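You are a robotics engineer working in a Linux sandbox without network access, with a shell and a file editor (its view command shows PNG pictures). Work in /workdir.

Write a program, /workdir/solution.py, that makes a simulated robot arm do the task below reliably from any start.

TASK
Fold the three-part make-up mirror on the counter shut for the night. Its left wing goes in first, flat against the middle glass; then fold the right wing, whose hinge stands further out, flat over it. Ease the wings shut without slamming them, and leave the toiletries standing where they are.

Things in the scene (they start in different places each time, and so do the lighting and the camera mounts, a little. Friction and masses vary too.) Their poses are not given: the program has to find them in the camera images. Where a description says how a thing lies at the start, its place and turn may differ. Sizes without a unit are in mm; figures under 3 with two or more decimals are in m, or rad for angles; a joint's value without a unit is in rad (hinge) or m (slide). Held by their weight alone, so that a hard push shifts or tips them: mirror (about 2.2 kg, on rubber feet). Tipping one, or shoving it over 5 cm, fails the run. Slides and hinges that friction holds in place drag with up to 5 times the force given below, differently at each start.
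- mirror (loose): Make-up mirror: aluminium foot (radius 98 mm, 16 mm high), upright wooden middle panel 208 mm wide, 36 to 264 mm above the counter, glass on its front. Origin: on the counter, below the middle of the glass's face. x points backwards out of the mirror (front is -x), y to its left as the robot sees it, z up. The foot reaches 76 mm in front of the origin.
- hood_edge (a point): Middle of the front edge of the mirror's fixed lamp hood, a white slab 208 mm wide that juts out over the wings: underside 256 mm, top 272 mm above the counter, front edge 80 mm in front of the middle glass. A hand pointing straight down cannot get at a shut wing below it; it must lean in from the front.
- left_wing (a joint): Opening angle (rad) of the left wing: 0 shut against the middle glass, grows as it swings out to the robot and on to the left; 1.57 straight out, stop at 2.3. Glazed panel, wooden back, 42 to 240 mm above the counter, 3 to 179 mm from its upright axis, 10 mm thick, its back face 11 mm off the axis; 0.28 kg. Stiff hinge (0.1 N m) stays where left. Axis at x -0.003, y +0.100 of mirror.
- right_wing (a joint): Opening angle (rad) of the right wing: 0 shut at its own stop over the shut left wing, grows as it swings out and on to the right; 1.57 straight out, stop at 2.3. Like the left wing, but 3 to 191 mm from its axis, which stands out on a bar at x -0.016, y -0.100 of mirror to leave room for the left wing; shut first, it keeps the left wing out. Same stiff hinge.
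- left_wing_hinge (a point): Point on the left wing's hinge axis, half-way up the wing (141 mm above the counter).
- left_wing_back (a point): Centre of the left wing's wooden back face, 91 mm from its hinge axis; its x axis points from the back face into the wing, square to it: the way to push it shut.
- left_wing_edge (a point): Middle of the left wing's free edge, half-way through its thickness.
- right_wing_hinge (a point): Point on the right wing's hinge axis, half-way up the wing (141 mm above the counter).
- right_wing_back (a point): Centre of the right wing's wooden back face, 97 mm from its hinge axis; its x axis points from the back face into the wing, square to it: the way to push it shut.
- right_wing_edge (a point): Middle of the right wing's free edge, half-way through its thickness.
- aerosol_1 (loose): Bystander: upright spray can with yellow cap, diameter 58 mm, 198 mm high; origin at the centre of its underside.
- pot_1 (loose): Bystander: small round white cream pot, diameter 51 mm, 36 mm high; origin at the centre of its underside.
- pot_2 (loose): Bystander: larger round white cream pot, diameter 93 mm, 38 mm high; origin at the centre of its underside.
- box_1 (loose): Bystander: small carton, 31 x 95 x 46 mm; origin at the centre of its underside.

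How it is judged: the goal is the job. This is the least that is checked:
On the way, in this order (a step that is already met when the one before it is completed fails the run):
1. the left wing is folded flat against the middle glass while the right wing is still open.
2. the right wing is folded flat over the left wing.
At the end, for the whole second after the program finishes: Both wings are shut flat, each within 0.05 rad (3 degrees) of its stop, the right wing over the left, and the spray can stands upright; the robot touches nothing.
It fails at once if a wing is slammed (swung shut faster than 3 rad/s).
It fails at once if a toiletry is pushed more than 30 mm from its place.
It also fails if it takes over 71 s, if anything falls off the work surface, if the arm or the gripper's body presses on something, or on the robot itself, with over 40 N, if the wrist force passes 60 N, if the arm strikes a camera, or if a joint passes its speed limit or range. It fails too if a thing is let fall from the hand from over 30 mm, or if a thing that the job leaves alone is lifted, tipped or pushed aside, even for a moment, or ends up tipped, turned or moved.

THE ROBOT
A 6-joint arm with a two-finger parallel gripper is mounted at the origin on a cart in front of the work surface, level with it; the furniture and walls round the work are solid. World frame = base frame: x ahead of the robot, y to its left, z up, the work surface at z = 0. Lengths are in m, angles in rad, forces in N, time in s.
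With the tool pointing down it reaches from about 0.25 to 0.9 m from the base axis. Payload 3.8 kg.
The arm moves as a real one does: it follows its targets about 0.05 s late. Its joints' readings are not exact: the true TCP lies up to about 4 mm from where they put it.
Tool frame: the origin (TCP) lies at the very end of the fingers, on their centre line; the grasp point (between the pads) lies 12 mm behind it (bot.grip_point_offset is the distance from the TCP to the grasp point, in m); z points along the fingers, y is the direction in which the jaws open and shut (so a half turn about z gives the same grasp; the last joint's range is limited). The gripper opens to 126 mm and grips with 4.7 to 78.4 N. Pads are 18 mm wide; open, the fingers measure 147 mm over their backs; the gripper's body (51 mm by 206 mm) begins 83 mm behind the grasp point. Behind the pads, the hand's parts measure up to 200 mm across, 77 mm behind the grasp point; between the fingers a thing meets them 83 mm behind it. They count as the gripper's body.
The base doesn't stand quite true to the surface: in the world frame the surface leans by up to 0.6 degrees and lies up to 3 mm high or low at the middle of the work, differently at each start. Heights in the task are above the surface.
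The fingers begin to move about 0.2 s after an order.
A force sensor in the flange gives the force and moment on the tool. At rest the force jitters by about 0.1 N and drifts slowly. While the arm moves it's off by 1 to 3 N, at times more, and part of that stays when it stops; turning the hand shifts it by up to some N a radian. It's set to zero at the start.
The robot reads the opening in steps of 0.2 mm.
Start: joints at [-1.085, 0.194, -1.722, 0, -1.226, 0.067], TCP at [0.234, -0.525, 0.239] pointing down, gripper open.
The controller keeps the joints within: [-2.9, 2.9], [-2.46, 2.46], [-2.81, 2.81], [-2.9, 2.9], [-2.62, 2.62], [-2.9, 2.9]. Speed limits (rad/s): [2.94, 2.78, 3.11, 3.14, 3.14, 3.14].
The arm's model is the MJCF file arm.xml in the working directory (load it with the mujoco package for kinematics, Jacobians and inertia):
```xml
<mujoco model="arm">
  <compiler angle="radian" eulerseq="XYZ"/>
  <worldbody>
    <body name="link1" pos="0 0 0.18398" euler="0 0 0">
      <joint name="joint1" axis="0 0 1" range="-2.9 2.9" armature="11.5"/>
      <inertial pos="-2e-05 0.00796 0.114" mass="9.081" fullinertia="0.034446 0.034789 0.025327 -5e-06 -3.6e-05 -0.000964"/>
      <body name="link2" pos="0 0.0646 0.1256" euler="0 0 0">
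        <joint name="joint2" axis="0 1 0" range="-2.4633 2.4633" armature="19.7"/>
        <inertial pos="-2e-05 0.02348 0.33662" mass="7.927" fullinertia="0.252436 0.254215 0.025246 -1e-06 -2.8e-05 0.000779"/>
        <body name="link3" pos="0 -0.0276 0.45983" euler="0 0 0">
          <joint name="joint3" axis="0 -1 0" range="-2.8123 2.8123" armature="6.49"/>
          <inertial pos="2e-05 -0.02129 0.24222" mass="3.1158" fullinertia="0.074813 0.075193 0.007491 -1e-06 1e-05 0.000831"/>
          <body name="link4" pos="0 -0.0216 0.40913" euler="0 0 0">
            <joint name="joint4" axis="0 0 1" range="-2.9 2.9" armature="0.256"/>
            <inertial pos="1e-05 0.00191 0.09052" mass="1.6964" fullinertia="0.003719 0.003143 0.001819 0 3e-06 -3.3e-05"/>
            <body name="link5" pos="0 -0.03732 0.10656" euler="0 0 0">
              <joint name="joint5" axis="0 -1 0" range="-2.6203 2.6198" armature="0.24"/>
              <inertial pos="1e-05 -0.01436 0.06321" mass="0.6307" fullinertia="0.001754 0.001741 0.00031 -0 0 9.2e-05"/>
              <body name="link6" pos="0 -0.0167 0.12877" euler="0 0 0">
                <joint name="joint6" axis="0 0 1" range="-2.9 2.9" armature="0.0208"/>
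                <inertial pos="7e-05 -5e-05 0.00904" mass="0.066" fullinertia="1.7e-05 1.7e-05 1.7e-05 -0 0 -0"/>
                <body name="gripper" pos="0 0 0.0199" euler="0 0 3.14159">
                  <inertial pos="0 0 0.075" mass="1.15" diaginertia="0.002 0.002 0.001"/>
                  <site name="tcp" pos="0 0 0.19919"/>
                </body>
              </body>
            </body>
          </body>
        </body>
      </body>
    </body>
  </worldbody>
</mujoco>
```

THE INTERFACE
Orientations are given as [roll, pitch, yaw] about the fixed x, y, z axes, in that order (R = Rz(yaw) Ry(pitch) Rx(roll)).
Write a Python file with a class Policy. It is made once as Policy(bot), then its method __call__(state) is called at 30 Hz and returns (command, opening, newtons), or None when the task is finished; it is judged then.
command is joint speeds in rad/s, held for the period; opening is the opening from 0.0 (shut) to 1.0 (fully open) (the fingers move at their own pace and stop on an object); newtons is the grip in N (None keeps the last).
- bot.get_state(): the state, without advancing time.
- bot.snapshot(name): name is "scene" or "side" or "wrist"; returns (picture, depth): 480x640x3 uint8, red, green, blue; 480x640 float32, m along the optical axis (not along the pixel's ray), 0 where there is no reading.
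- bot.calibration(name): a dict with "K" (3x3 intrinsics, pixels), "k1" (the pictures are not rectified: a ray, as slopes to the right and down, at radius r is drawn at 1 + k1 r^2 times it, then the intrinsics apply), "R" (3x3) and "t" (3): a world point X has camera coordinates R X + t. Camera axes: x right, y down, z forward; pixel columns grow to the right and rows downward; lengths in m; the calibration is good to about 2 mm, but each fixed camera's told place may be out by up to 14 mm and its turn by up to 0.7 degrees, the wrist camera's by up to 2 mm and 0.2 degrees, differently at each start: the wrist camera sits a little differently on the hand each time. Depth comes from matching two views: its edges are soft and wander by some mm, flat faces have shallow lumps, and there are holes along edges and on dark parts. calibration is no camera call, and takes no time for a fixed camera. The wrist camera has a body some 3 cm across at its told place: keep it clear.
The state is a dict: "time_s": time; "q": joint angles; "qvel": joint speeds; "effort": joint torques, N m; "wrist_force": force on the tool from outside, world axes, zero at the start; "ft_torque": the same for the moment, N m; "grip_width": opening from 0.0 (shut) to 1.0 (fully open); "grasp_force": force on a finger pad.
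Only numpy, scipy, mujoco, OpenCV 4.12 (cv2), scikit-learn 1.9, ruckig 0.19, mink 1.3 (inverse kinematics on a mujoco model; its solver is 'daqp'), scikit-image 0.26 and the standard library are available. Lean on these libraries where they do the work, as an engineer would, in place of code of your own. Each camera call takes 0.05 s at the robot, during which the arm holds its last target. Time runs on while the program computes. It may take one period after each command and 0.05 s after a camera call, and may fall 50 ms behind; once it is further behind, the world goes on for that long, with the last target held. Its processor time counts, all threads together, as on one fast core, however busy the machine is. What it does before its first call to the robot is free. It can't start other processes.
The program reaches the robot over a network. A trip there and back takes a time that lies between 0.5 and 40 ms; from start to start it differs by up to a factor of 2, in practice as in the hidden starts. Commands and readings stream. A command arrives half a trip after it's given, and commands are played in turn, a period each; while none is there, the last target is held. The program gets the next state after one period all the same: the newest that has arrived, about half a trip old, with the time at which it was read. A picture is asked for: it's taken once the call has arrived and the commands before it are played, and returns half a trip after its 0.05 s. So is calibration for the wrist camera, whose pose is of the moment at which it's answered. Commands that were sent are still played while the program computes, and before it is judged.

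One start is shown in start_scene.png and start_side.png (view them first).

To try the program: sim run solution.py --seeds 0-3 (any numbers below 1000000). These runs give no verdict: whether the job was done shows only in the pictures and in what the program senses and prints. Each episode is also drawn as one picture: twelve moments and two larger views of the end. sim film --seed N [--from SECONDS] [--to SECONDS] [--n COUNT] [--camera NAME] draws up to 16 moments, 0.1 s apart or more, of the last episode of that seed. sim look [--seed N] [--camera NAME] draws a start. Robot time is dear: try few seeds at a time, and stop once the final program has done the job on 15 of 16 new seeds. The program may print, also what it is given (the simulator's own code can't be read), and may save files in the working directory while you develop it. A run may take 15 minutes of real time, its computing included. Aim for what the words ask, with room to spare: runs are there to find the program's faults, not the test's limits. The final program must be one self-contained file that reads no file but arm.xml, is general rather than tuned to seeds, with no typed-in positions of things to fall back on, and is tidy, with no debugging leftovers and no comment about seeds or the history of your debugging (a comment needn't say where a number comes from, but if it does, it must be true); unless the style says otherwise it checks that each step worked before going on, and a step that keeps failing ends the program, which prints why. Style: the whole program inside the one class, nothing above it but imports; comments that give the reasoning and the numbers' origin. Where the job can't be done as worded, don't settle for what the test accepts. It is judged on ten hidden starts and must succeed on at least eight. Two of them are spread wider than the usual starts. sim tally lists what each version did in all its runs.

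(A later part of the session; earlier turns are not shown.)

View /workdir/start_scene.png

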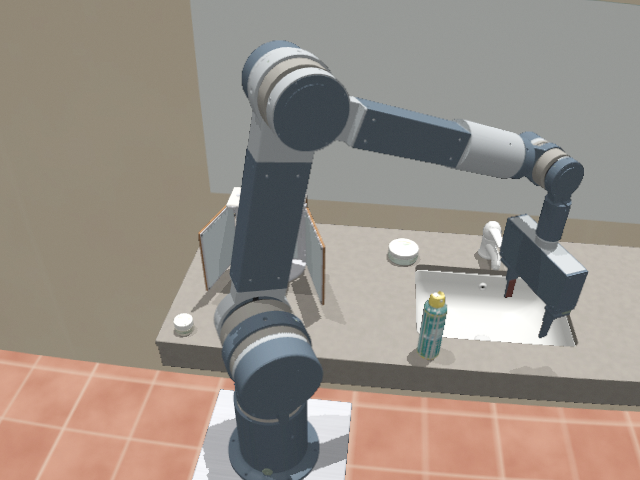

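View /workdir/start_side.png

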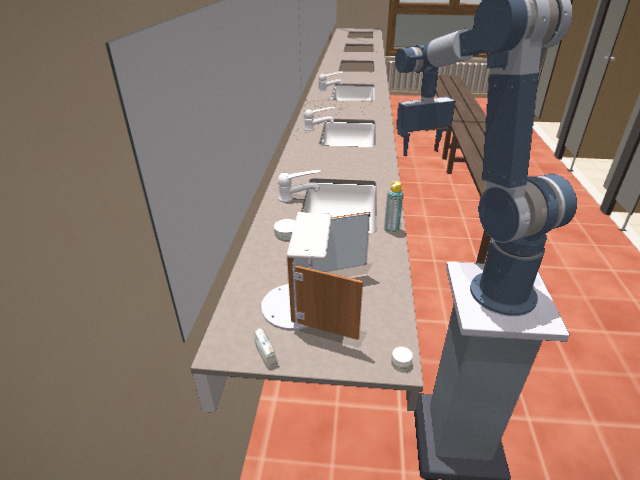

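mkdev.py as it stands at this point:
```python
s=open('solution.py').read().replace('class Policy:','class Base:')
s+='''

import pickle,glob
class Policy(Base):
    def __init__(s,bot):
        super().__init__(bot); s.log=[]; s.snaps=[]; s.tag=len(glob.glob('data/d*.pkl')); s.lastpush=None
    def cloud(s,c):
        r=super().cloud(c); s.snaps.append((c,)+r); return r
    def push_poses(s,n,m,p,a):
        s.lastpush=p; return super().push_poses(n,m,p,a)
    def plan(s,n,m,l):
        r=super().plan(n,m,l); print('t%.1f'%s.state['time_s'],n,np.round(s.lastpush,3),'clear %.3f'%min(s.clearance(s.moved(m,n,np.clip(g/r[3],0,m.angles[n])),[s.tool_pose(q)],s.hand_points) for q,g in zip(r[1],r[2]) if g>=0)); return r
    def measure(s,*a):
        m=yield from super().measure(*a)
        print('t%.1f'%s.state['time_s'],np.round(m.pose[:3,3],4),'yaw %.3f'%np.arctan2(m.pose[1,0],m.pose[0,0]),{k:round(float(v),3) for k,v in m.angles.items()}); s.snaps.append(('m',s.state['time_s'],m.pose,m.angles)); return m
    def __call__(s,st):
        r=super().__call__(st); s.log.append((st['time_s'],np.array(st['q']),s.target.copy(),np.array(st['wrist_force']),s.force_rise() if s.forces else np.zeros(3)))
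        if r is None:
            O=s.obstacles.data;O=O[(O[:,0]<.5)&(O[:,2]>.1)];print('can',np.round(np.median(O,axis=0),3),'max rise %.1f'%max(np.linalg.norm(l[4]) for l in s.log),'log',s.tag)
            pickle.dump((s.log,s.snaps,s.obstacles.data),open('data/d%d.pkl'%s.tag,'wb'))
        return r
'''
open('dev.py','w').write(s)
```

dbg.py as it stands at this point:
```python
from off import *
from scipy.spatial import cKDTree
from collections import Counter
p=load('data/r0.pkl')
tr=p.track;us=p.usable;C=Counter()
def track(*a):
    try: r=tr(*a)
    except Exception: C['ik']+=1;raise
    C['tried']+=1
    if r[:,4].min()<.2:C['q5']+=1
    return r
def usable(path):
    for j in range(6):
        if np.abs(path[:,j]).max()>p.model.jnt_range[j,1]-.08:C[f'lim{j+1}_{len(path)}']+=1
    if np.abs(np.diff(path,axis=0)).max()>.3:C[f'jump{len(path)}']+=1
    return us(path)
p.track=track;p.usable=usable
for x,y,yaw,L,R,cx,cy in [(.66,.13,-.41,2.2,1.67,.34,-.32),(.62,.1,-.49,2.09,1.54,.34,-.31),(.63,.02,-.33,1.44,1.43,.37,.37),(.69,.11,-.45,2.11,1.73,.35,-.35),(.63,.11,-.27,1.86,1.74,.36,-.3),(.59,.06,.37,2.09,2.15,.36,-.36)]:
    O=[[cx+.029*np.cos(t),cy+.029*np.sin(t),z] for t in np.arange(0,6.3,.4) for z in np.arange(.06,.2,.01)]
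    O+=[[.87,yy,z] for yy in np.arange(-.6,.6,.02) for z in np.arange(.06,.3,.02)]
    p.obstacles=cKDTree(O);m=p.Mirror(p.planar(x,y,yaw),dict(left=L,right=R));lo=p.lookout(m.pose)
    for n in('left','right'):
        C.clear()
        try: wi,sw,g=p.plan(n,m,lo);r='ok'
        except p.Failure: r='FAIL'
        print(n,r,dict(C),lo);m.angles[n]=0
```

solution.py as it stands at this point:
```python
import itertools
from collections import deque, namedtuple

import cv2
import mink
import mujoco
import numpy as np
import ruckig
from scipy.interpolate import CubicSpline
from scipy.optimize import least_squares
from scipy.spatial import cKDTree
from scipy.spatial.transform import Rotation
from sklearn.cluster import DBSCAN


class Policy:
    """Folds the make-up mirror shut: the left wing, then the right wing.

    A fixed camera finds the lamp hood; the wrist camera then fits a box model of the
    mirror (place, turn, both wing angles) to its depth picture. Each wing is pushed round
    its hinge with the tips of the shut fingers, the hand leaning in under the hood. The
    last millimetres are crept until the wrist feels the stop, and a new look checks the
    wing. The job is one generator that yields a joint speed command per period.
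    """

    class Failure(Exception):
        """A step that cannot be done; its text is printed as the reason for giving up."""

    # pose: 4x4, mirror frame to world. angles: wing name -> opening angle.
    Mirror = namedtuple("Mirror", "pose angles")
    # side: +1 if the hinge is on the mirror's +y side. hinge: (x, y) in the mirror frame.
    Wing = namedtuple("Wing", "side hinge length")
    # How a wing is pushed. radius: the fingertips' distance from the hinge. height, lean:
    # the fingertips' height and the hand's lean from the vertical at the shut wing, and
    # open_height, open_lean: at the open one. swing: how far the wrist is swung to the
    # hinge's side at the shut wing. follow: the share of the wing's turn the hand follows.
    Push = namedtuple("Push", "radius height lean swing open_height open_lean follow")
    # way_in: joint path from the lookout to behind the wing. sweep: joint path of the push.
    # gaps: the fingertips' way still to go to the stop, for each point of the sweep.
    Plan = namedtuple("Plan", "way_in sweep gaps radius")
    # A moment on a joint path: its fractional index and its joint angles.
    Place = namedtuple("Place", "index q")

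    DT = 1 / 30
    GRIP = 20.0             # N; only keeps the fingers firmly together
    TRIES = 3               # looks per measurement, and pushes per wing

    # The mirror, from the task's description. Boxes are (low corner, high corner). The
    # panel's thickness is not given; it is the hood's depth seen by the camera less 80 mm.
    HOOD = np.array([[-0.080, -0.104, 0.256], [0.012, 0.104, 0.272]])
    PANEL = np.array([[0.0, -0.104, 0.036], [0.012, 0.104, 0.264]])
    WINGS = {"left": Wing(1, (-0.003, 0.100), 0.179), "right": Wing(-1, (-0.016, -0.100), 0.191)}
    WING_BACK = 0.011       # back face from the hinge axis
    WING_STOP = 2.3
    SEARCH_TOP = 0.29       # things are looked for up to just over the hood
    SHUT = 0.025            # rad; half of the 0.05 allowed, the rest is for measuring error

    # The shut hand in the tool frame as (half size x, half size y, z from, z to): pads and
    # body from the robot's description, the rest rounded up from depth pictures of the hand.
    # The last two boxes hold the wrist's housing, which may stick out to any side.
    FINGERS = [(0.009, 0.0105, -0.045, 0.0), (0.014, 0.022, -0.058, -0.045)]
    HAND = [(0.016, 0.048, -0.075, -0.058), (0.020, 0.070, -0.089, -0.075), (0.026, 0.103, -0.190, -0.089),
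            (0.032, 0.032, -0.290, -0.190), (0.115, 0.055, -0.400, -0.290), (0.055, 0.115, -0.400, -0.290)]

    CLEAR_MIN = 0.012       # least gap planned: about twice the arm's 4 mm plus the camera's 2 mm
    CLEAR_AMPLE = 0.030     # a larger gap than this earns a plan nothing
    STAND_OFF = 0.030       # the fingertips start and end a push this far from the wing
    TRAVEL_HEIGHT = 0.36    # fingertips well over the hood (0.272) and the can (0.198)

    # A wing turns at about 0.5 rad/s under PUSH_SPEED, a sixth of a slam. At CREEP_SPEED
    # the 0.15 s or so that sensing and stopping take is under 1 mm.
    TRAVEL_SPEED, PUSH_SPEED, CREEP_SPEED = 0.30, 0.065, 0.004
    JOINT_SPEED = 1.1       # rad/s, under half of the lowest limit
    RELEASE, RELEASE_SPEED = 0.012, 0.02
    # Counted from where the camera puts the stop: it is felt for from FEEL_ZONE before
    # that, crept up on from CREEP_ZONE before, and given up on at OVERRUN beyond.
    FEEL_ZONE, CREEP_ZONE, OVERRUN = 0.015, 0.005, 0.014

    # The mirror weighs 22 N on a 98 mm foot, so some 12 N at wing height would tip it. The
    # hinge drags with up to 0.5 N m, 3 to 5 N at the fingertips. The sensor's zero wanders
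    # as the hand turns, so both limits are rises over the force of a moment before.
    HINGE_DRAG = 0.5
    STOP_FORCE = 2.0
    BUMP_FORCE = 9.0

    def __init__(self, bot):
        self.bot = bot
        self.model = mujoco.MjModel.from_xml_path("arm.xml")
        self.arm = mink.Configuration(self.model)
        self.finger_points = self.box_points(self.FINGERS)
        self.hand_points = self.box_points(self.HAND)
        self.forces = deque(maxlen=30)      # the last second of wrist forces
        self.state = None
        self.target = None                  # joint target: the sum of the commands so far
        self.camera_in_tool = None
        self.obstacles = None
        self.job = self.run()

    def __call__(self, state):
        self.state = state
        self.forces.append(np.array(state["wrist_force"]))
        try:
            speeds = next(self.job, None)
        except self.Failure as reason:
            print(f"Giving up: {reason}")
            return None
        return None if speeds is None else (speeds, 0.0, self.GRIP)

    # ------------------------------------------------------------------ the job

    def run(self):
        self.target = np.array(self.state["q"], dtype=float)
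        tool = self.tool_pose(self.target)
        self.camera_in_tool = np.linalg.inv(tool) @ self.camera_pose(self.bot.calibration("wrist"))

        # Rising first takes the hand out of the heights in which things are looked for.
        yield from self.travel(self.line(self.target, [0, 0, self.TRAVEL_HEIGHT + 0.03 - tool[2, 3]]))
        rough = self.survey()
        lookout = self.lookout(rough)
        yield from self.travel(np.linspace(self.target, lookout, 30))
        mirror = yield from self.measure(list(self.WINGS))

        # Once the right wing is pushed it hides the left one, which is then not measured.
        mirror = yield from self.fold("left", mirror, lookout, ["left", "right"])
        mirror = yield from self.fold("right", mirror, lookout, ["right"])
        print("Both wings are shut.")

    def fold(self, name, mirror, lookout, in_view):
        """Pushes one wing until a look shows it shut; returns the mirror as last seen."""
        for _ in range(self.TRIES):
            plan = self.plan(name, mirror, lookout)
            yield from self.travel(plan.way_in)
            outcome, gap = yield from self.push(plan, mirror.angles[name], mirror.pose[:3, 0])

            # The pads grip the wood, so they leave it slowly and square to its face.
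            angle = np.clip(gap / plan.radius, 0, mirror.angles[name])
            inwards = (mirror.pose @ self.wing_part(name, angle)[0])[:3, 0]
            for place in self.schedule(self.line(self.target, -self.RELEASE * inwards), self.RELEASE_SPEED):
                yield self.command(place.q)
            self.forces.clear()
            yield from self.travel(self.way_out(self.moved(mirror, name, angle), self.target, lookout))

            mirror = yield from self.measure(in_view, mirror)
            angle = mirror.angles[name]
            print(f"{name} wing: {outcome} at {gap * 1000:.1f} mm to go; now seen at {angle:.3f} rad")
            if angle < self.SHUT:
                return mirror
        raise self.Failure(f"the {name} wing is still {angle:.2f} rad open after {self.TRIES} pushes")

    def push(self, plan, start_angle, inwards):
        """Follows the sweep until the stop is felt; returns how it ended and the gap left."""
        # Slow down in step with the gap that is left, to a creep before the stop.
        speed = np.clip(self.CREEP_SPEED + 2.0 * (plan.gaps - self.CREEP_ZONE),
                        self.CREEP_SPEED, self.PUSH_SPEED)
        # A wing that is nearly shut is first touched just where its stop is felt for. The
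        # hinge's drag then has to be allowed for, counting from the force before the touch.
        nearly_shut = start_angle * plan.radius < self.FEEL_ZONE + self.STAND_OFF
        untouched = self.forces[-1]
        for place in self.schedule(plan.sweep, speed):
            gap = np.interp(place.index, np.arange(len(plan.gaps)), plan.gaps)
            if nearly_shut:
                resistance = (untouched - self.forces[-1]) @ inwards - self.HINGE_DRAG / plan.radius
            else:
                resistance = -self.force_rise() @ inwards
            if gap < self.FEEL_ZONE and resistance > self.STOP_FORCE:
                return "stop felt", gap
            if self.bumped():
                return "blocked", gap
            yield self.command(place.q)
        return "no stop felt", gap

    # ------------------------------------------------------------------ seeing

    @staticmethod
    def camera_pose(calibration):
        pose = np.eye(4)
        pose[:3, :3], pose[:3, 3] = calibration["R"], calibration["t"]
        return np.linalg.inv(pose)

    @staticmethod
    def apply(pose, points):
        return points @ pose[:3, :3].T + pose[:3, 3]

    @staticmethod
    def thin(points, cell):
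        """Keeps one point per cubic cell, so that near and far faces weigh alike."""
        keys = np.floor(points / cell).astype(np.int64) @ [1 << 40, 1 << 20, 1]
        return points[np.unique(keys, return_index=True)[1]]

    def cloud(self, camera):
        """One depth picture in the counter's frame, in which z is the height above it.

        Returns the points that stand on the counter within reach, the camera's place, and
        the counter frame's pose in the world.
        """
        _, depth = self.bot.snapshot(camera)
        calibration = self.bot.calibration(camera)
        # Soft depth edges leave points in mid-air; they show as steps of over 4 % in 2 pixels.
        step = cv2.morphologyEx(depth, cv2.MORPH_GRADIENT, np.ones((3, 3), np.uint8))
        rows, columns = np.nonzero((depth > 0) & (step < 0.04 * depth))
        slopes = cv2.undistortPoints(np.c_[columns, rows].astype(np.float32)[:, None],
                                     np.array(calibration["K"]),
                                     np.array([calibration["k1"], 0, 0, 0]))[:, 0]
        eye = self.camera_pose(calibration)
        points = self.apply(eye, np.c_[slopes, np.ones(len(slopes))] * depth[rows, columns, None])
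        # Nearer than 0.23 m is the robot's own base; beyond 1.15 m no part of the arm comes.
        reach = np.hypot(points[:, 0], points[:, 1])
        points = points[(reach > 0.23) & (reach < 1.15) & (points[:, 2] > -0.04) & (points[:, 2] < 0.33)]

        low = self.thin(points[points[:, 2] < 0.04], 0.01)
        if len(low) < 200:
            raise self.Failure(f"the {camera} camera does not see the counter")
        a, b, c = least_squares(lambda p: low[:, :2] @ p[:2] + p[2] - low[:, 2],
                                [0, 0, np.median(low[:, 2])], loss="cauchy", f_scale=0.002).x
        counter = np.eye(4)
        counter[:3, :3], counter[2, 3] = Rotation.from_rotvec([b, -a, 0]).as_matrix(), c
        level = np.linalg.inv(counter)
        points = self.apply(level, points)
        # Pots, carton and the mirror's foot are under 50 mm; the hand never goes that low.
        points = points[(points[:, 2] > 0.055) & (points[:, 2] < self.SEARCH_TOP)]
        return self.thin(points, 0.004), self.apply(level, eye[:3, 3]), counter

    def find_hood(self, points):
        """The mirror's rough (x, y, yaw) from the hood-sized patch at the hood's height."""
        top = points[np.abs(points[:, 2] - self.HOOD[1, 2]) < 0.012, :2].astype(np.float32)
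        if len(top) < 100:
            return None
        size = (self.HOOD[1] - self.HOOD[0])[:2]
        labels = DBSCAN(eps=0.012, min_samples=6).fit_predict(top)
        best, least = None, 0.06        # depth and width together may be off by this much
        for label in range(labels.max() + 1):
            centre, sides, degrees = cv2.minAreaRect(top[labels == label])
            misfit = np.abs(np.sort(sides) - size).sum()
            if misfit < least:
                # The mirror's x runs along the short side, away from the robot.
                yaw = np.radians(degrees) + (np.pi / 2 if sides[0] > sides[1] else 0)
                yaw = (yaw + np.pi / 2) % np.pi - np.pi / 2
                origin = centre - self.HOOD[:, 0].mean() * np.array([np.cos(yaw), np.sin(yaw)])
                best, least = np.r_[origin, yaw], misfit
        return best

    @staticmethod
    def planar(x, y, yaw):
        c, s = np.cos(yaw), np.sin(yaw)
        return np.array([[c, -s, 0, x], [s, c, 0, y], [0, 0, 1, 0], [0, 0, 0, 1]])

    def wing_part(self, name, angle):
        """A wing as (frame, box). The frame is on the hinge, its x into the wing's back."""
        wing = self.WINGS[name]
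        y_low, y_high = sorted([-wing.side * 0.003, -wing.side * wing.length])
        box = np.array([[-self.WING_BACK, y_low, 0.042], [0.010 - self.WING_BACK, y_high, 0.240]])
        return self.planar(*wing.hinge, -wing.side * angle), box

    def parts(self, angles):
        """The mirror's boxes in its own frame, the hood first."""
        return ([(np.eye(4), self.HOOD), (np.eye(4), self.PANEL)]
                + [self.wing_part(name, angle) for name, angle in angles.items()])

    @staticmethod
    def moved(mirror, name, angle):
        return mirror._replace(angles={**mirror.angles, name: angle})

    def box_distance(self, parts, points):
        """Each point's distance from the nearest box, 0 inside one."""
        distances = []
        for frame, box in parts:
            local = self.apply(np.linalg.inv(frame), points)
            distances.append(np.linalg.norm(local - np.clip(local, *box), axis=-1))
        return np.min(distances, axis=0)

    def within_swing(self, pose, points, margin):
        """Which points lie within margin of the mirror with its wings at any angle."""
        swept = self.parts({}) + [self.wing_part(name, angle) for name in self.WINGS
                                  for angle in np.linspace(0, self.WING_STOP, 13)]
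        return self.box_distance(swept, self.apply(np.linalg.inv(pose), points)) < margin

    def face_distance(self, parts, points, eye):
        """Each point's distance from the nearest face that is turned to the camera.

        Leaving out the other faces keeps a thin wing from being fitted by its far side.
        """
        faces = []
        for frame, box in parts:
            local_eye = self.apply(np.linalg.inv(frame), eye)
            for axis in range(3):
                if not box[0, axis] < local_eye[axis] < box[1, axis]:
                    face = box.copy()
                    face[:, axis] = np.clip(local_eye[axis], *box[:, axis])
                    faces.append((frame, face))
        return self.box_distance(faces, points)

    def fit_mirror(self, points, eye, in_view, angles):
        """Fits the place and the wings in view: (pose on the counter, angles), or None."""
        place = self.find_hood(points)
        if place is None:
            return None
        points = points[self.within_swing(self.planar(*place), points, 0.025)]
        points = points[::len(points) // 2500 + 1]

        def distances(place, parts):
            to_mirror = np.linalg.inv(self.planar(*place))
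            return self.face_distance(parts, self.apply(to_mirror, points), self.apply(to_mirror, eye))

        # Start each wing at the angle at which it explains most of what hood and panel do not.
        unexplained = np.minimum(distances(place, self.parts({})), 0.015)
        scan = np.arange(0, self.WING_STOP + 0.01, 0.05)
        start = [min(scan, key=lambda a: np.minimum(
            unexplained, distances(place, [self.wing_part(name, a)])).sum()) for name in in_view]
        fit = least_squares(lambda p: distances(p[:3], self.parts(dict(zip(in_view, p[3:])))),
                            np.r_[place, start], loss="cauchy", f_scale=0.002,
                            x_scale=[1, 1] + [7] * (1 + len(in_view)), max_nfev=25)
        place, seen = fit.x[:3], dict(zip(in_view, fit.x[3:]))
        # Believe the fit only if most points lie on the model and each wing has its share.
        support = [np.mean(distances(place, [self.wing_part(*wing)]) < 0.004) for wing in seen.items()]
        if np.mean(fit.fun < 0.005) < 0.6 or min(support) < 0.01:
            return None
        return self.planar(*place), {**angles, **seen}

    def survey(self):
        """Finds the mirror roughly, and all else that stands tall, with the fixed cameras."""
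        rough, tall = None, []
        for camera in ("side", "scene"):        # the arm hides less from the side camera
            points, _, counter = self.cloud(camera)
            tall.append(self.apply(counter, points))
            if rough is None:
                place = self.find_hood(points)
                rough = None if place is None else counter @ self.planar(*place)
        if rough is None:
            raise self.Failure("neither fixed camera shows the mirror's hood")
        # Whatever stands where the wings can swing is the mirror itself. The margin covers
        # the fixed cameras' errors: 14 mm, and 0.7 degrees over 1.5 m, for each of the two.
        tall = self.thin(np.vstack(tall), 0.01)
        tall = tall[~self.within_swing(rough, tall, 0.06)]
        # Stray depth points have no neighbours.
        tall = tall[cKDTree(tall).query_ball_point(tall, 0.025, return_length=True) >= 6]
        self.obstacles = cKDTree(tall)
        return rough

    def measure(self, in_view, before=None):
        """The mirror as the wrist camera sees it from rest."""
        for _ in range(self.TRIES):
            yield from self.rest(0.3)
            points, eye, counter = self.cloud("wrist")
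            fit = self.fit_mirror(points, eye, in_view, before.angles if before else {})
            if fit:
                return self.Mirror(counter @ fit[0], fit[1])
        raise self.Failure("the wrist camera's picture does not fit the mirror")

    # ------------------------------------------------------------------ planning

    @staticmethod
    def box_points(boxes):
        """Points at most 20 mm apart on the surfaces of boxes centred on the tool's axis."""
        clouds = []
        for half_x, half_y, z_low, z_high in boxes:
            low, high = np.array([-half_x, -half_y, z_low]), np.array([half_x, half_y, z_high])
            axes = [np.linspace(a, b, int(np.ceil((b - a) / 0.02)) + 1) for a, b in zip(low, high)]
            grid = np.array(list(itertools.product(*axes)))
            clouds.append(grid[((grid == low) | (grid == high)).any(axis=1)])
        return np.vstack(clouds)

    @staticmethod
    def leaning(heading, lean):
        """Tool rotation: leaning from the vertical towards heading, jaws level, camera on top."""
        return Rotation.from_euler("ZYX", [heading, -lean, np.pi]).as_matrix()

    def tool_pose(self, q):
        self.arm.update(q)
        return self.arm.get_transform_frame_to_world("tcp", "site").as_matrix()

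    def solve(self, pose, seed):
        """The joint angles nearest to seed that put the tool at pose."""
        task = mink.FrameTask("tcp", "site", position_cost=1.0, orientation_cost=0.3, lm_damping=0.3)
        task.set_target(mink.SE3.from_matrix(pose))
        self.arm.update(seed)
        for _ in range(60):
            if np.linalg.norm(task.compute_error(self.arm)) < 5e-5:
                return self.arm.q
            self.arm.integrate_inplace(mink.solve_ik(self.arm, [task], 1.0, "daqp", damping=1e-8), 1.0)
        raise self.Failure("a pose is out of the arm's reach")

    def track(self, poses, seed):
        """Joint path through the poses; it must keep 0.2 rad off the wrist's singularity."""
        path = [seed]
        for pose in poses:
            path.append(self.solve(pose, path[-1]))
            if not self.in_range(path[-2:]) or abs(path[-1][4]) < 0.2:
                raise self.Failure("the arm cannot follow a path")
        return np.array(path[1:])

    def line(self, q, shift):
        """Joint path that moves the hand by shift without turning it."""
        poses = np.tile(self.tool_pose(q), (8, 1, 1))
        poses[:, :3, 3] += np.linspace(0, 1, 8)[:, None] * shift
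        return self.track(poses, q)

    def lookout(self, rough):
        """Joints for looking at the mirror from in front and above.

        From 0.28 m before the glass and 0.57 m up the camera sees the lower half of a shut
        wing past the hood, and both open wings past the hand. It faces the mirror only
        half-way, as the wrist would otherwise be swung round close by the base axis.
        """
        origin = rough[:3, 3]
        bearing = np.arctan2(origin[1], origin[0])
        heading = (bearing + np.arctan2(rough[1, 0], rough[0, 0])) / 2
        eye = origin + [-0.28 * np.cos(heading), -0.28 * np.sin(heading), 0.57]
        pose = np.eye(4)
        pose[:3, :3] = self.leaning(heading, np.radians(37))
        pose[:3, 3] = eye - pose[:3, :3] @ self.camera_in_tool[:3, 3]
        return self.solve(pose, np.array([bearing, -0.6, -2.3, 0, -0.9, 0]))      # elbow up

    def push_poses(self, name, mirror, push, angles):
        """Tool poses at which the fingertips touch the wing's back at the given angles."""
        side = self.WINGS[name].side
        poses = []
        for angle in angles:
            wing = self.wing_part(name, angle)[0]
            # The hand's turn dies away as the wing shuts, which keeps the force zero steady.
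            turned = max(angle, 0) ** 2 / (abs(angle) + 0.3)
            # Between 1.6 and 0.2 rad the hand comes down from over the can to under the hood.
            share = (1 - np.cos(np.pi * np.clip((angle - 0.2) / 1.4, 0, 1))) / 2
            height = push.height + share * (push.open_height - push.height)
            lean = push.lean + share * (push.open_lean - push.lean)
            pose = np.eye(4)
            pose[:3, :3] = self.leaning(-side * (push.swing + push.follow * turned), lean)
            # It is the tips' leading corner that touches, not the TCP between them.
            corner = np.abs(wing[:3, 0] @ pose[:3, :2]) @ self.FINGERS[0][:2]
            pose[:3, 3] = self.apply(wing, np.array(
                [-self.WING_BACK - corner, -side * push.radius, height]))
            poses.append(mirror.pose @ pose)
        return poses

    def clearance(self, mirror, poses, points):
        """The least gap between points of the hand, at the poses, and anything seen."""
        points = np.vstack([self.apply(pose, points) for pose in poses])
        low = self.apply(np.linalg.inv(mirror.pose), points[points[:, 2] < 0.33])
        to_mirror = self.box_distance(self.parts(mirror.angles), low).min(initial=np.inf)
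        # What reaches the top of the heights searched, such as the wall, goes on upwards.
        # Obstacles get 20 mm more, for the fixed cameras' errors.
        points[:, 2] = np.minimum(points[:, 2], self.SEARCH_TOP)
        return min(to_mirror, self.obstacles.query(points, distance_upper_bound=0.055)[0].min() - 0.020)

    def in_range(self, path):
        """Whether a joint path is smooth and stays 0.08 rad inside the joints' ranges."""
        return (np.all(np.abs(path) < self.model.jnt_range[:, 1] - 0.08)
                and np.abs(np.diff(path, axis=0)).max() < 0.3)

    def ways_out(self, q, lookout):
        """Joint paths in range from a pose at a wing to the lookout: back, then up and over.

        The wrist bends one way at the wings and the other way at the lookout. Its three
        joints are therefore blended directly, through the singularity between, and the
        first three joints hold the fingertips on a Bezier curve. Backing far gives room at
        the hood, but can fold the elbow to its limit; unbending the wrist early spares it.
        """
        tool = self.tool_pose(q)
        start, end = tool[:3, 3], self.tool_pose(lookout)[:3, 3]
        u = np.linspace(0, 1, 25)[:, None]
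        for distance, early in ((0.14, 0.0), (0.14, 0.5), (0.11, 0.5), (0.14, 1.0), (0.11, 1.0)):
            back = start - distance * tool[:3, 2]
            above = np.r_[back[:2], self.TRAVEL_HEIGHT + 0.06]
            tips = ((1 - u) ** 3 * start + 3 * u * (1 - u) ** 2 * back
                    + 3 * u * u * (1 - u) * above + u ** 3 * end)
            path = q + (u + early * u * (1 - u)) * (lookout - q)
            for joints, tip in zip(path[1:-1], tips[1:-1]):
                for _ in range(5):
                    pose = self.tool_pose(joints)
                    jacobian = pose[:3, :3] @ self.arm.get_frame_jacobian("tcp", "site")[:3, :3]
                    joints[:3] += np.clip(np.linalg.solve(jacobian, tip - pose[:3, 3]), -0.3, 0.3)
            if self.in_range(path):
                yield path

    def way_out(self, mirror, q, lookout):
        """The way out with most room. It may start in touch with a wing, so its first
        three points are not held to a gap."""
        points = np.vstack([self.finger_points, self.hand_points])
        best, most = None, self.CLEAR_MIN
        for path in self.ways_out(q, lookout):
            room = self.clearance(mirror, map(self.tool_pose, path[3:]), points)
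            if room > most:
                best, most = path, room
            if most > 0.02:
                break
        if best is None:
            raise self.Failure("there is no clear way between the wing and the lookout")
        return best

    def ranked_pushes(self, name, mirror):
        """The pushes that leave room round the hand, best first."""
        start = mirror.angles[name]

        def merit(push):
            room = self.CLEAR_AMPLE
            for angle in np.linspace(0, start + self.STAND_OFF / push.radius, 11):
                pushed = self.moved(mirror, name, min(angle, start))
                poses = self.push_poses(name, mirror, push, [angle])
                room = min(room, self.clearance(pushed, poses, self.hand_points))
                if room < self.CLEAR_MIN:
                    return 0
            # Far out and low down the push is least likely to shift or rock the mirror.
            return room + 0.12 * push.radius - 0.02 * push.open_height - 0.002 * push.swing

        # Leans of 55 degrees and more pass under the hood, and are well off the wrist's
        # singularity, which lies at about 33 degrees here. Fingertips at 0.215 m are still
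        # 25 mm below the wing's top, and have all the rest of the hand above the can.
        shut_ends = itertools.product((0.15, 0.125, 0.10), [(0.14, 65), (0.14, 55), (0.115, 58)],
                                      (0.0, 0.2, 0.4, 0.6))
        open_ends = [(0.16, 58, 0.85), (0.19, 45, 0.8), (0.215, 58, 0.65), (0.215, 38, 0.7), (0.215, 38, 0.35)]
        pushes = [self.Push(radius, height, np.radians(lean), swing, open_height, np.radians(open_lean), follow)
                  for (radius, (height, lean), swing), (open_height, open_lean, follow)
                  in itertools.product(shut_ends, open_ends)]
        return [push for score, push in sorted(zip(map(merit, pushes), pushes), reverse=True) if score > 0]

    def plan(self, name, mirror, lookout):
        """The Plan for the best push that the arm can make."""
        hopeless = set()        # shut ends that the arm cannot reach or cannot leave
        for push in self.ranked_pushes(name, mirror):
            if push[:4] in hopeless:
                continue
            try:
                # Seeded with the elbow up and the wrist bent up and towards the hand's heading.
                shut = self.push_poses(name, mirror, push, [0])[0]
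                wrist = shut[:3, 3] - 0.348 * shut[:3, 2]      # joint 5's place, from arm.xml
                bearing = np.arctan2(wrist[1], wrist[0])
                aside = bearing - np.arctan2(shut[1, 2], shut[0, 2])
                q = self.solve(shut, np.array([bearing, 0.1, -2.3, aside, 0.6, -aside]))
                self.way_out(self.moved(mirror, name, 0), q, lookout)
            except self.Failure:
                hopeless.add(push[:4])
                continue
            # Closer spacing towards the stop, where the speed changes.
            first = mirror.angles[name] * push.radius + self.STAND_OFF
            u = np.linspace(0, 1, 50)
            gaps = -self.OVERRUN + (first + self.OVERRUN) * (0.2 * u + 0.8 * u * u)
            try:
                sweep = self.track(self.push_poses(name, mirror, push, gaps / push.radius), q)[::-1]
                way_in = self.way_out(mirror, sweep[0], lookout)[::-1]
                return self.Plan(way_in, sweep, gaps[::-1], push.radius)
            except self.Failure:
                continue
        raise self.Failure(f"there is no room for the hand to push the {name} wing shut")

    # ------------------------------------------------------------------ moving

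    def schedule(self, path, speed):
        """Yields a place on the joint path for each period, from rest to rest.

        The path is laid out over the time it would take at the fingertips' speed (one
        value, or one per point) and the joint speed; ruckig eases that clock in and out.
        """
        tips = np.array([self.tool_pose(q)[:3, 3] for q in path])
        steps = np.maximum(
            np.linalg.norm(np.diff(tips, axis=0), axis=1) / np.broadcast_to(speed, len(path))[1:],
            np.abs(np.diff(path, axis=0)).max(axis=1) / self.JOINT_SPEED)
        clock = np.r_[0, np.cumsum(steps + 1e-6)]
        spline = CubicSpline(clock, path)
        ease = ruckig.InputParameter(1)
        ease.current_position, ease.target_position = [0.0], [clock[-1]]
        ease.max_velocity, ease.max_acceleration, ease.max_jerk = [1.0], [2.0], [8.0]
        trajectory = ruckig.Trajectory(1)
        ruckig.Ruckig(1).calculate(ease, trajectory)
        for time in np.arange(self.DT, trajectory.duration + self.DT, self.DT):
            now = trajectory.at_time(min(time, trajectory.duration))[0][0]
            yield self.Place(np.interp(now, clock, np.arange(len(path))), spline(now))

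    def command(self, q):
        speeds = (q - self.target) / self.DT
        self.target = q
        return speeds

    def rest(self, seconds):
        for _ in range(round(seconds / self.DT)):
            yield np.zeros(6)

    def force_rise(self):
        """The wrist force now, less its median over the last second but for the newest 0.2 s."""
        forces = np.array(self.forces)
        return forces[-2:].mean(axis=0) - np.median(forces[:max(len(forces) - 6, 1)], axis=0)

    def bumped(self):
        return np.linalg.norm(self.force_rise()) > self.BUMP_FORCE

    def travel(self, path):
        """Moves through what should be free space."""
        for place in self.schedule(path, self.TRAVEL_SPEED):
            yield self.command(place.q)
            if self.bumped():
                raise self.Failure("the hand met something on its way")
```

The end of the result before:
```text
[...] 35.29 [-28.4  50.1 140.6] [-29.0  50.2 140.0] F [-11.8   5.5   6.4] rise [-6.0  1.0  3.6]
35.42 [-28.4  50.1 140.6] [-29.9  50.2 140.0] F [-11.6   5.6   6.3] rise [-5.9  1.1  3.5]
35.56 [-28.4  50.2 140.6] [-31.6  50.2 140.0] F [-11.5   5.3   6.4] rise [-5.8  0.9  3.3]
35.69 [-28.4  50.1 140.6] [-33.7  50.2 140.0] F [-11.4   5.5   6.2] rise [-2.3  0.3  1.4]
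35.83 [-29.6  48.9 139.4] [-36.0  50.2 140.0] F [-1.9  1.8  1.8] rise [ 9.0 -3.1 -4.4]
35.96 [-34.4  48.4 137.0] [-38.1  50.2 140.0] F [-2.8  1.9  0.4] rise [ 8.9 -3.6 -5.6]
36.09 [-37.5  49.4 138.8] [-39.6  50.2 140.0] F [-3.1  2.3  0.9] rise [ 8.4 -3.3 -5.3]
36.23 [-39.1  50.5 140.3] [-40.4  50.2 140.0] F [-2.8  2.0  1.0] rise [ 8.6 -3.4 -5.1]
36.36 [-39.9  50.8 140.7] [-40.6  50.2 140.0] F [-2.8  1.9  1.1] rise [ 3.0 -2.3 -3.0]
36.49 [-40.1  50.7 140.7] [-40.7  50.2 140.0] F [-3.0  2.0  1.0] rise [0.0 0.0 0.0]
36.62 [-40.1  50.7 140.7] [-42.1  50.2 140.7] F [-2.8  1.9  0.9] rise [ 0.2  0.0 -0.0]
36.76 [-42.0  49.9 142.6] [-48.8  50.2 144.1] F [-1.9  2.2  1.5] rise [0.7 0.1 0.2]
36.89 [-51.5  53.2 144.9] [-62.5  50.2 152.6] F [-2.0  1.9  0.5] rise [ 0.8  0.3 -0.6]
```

```bash
cd /workdir; sed -i 's/RELEASE, RELEASE_SPEED = 0.012, 0.02/RELEASE, RELEASE_SPEED = 0.015, 0.025/' solution.py; python mkdev.py; for s in 1 3 5 7 8; do sim run dev.py --seeds $s; done
```

```text
seed 1: ran (41.62 s, 3.53 s of it while the program computed)
  peaks (forces smoothed over 0.04 s; joint_speed as a share of its limit): {'wrist_N': 10.03, 'joint_speed': 0.41}
  printed:
    t4.5 [ 0.6473 -0.0225  0.0057] yaw 0.107 {'left': 1.439, 'right': 1.774}
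    t4.5 left [0.125 0.14  1.134 0.4   0.16  1.012 0.85 ] clear 0.030
    t21.7 [ 0.6499 -0.0224  0.0055] yaw 0.108 {'left': 0.007, 'right': 1.769}
    left wing: stop felt at -10.6 mm to go; now seen at 0.007 rad
    t21.7 right [0.15  0.14  0.96  0.2   0.215 1.012 0.65 ] clear 0.032
    t40.1 [ 0.6502 -0.0251  0.0055] yaw 0.081 {'left': 0.007, 'right': 0.008}
    right wing: stop felt at -7.6 mm to go; now seen at 0.008 rad
    Both wings are shut.
    can [ 0.331 -0.332  0.142] max rise 10.5 log 2
seed 1 drawn, picture: /workdir/pics/film_7_1.png
1 run
seed 3: ran (39.23 s, 3.51 s of it while the program computed)
  peaks (forces smoothed over 0.04 s; joint_speed as a share of its limit): {'wrist_N': 9.69, 'joint_speed': 0.41}
  printed:
    t4.8 [ 6.626e-01  1.590e-02 -1.000e-04] yaw 0.033 {'left': 1.314, 'right': 1.781}
    t4.8 left [0.1   0.14  0.96  0.2   0.19  0.785 0.8  ] clear 0.026
    t19.4 [0.6629 0.0151 0.    ] yaw 0.014 {'left': -0.025, 'right': 1.799}
    left wing: stop felt at -7.7 mm to go; now seen at -0.025 rad
    t19.4 right [0.15  0.14  1.134 0.    0.16  1.012 0.85 ] clear 0.031
    t37.7 [ 6.646e-01  1.350e-02 -2.000e-04] yaw 0.039 {'left': -0.025, 'right': -0.006}
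    right wing: stop felt at -3.5 mm to go; now seen at -0.006 rad
    Both wings are shut.
    can [0.36  0.325 0.15 ] max rise 9.6 log 3
seed 3 drawn, picture: /workdir/pics/film_8_3.png
1 run
seed 5: ran (39.07 s, 3.77 s of it while the program computed)
  peaks (forces smoothed over 0.04 s; joint_speed as a share of its limit): {'wrist_N': 7.75, 'joint_speed': 0.41}
  printed:
    t4.8 [ 0.6569 -0.031   0.0012] yaw -0.289 {'left': 1.287, 'right': 1.764}
    t4.8 left [0.1   0.14  0.96  0.2   0.19  0.785 0.8  ] clear 0.026
    t19.3 [ 0.6567 -0.032   0.0014] yaw -0.314 {'left': -0.021, 'right': 1.788}
    left wing: stop felt at -4.3 mm to go; now seen at -0.021 rad
    t19.3 right [0.15  0.14  1.134 0.4   0.16  1.012 0.85 ] clear 0.031
    t37.5 [ 0.6583 -0.0339  0.0012] yaw -0.294 {'left': -0.021, 'right': -0.001}
    right wing: stop felt at -3.1 mm to go; now seen at -0.001 rad
    Both wings are shut.
    can [0.35  0.284 0.146] max rise 8.7 log 4
seed 5 drawn, picture: /workdir/pics/film_9_5.png
1 run
seed 7: ran (40.53 s, 3.73 s of it while the program computed)
  peaks (forces smoothed over 0.04 s; joint_speed as a share of its limit): {'wrist_N': 10.83, 'joint_speed': 0.41}
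  printed:
    t4.9 [ 0.6546 -0.0101  0.0045] yaw -0.398 {'left': 1.427, 'right': 1.909}
    t4.9 left [0.1   0.115 1.012 0.2   0.215 1.012 0.65 ] clear 0.028
    t20.8 [ 0.6562 -0.0098  0.0047] yaw -0.402 {'left': -0.006, 'right': 1.918}
    left wing: stop felt at -6.3 mm to go; now seen at -0.006 rad
    t20.8 right [0.125 0.14  1.134 0.2   0.16  1.012 0.85 ] clear 0.032
    t39.0 [ 0.6559 -0.0125  0.0043] yaw -0.396 {'left': -0.006, 'right': -0.002}
    right wing: stop felt at -4.0 mm to go; now seen at -0.002 rad
    Both wings are shut.
    can [0.306 0.35  0.15 ] max rise 11.4 log 5
seed 7 drawn, picture: /workdir/pics/film_10_7.png
1 run
seed 8: ran (43.15 s, 4.52 s of it while the program computed)
  peaks (forces smoothed over 0.04 s; joint_speed as a share of its limit): {'wrist_N': 7.74, 'joint_speed': 0.41}
  printed:
    t4.8 [0.6526 0.0636 0.0039] yaw 0.134 {'left': 1.765, 'right': 1.769}
    t4.8 left [0.125 0.14  1.134 0.4   0.16  1.012 0.85 ] clear 0.030
    t23.1 [0.6545 0.0649 0.0039] yaw 0.133 {'left': -0.002, 'right': 1.774}
    left wing: stop felt at -10.2 mm to go; now seen at -0.002 rad
    t23.1 right [0.15  0.14  0.96  0.2   0.215 1.012 0.65 ] clear 0.032
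    t41.5 [0.6555 0.0614 0.0039] yaw 0.121 {'left': -0.002, 'right': 0.005}
    right wing: stop felt at -5.8 mm to go; now seen at 0.005 rad
    Both wings are shut.
    can [ 0.363 -0.297  0.159] max rise 8.9 log 6
seed 8 drawn, picture: /workdir/pics/film_11_8.png
1 run
```

```bash
cd /workdir; cat > dbg.py <<'E'
import pickle,numpy as np,cv2
from solution import Policy
p=Policy(None);rows=[]
for k in range(1,7):
    L,S,O=pickle.load(open(f'data/d{k}.pkl','rb'));W=[s for s in S if s[0]=='wrist'];M=[s for s in S if s[0]=='m'];row=[]
    for (_,pts,eye,c),(_,t,pose,a) in zip(W,M):
        T=np.linalg.inv(c)@pose;Q=p.apply(np.linalg.inv(T),pts)
        f=Q[(abs(Q[:,0]+.08)<.007)&(abs(Q[:,1])<.09)&(Q[:,2]>.252)&(Q[:,2]<.269)]
        g=Q[(abs(Q[:,0]+.012)<.025)&(abs(Q[:,1])<.065)&(Q[:,2]<.2)]
        yaw=np.arctan2(T[1,0],T[0,0])
        print(k,'fit %.3f'%yaw,'rect %.3f'%p.find_hood(pts)[2],'front %.3f x %.4f n %d'%(yaw-np.polyfit(f[:,1],f[:,0],1)[0],f[:,0].mean(),len(f)),'plane %.3f x %.4f'%(yaw-np.polyfit(g[:,1],g[:,0],1)[0],g[:,0].mean()),{n:round(float(v),3) for n,v in a.items()})
        im=np.zeros((600,600,3),np.uint8)
        for fr,b in p.parts(a):
            c4=p.apply(fr,np.array([[b[i,0],b[j,1],0] for i,j in((0,0),(0,1),(1,1),(1,0))]));cv2.polylines(im,[np.c_[300-c4[:,1]*2000,80-c4[:,0]*2000].round().astype(np.int32)],True,(255,255,255))
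        r=(80-Q[:,0]*2000).round().astype(int);cc=(300-Q[:,1]*2000).round().astype(int);ok=(r>=0)&(r<600)&(cc>=0)&(cc<600)
        im[r[ok],cc[ok]]=cv2.applyColorMap(np.clip(Q[ok,2]*700+40,0,255).astype(np.uint8)[:,None],cv2.COLORMAP_TURBO)[:,0];row.append(im[:480])
    rows.append(np.hstack(row))
cv2.imwrite('m.png',np.vstack(rows[2:4]))
E
python dbg.py
```

View /workdir/m.png

```text
1 fit -0.254 rect -0.245 front -0.250 x -0.0786 n 55 plane -0.249 x -0.0002 {'left': 1.61, 'right': 1.872}
1 fit -0.264 rect -0.241 front -0.245 x -0.0796 n 53 plane -0.244 x -0.0129 {'left': -0.013, 'right': 1.883}
1 fit -0.241 rect -0.245 front -0.245 x -0.0798 n 49 plane -0.246 x -0.0261 {'left': -0.013, 'right': -0.009}
2 fit 0.107 rect 0.116 front 0.105 x -0.0763 n 152 plane 0.101 x -0.0000 {'left': 1.439, 'right': 1.774}
2 fit 0.108 rect 0.099 front 0.099 x -0.0788 n 171 plane 0.095 x -0.0146 {'left': 0.007, 'right': 1.769}
2 fit 0.081 rect 0.094 front 0.087 x -0.0792 n 168 plane 0.084 x -0.0278 {'left': 0.007, 'right': 0.008}
3 fit 0.033 rect 0.032 front 0.032 x -0.0777 n 56 plane 0.032 x -0.0001 {'left': 1.314, 'right': 1.781}
3 fit 0.014 rect 0.047 front 0.040 x -0.0780 n 47 plane 0.034 x -0.0116 {'left': -0.025, 'right': 1.799}
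3 fit 0.039 rect 0.032 front 0.044 x -0.0797 n 53 plane 0.037 x -0.0264 {'left': -0.025, 'right': -0.006}
4 fit -0.289 rect -0.275 front -0.293 x -0.0779 n 76 plane -0.289 x -0.0002 {'left': 1.287, 'right': 1.764}
4 fit -0.314 rect -0.293 front -0.292 x -0.0777 n 75 plane -0.293 x -0.0120 {'left': -0.021, 'right': 1.788}
4 fit -0.294 rect -0.283 front -0.288 x -0.0801 n 70 plane -0.298 x -0.0269 {'left': -0.021, 'right': -0.001}
5 fit -0.398 rect -0.390 front -0.393 x -0.0781 n 80 plane -0.399 x -0.0003 {'left': 1.427, 'right': 1.909}
5 fit -0.402 rect -0.398 front -0.391 x -0.0794 n 68 plane -0.398 x -0.0135 {'left': -0.006, 'right': 1.918}
5 fit -0.396 rect -0.402 front -0.393 x -0.0800 n 75 plane -0.396 x -0.0268 {'left': -0.006, 'right': -0.002}
6 fit 0.134 rect 0.140 front 0.137 x -0.0769 n 112 plane 0.132 x -0.0001 {'left': 1.765, 'right': 1.769}
6 fit 0.133 rect 0.140 front 0.141 x -0.0793 n 117 plane 0.132 x -0.0140 {'left': -0.002, 'right': 1.774}
6 fit 0.121 rect 0.127 front 0.126 x -0.0800 n 115 plane 0.125 x -0.0276 {'left': -0.002, 'right': 0.005}
```

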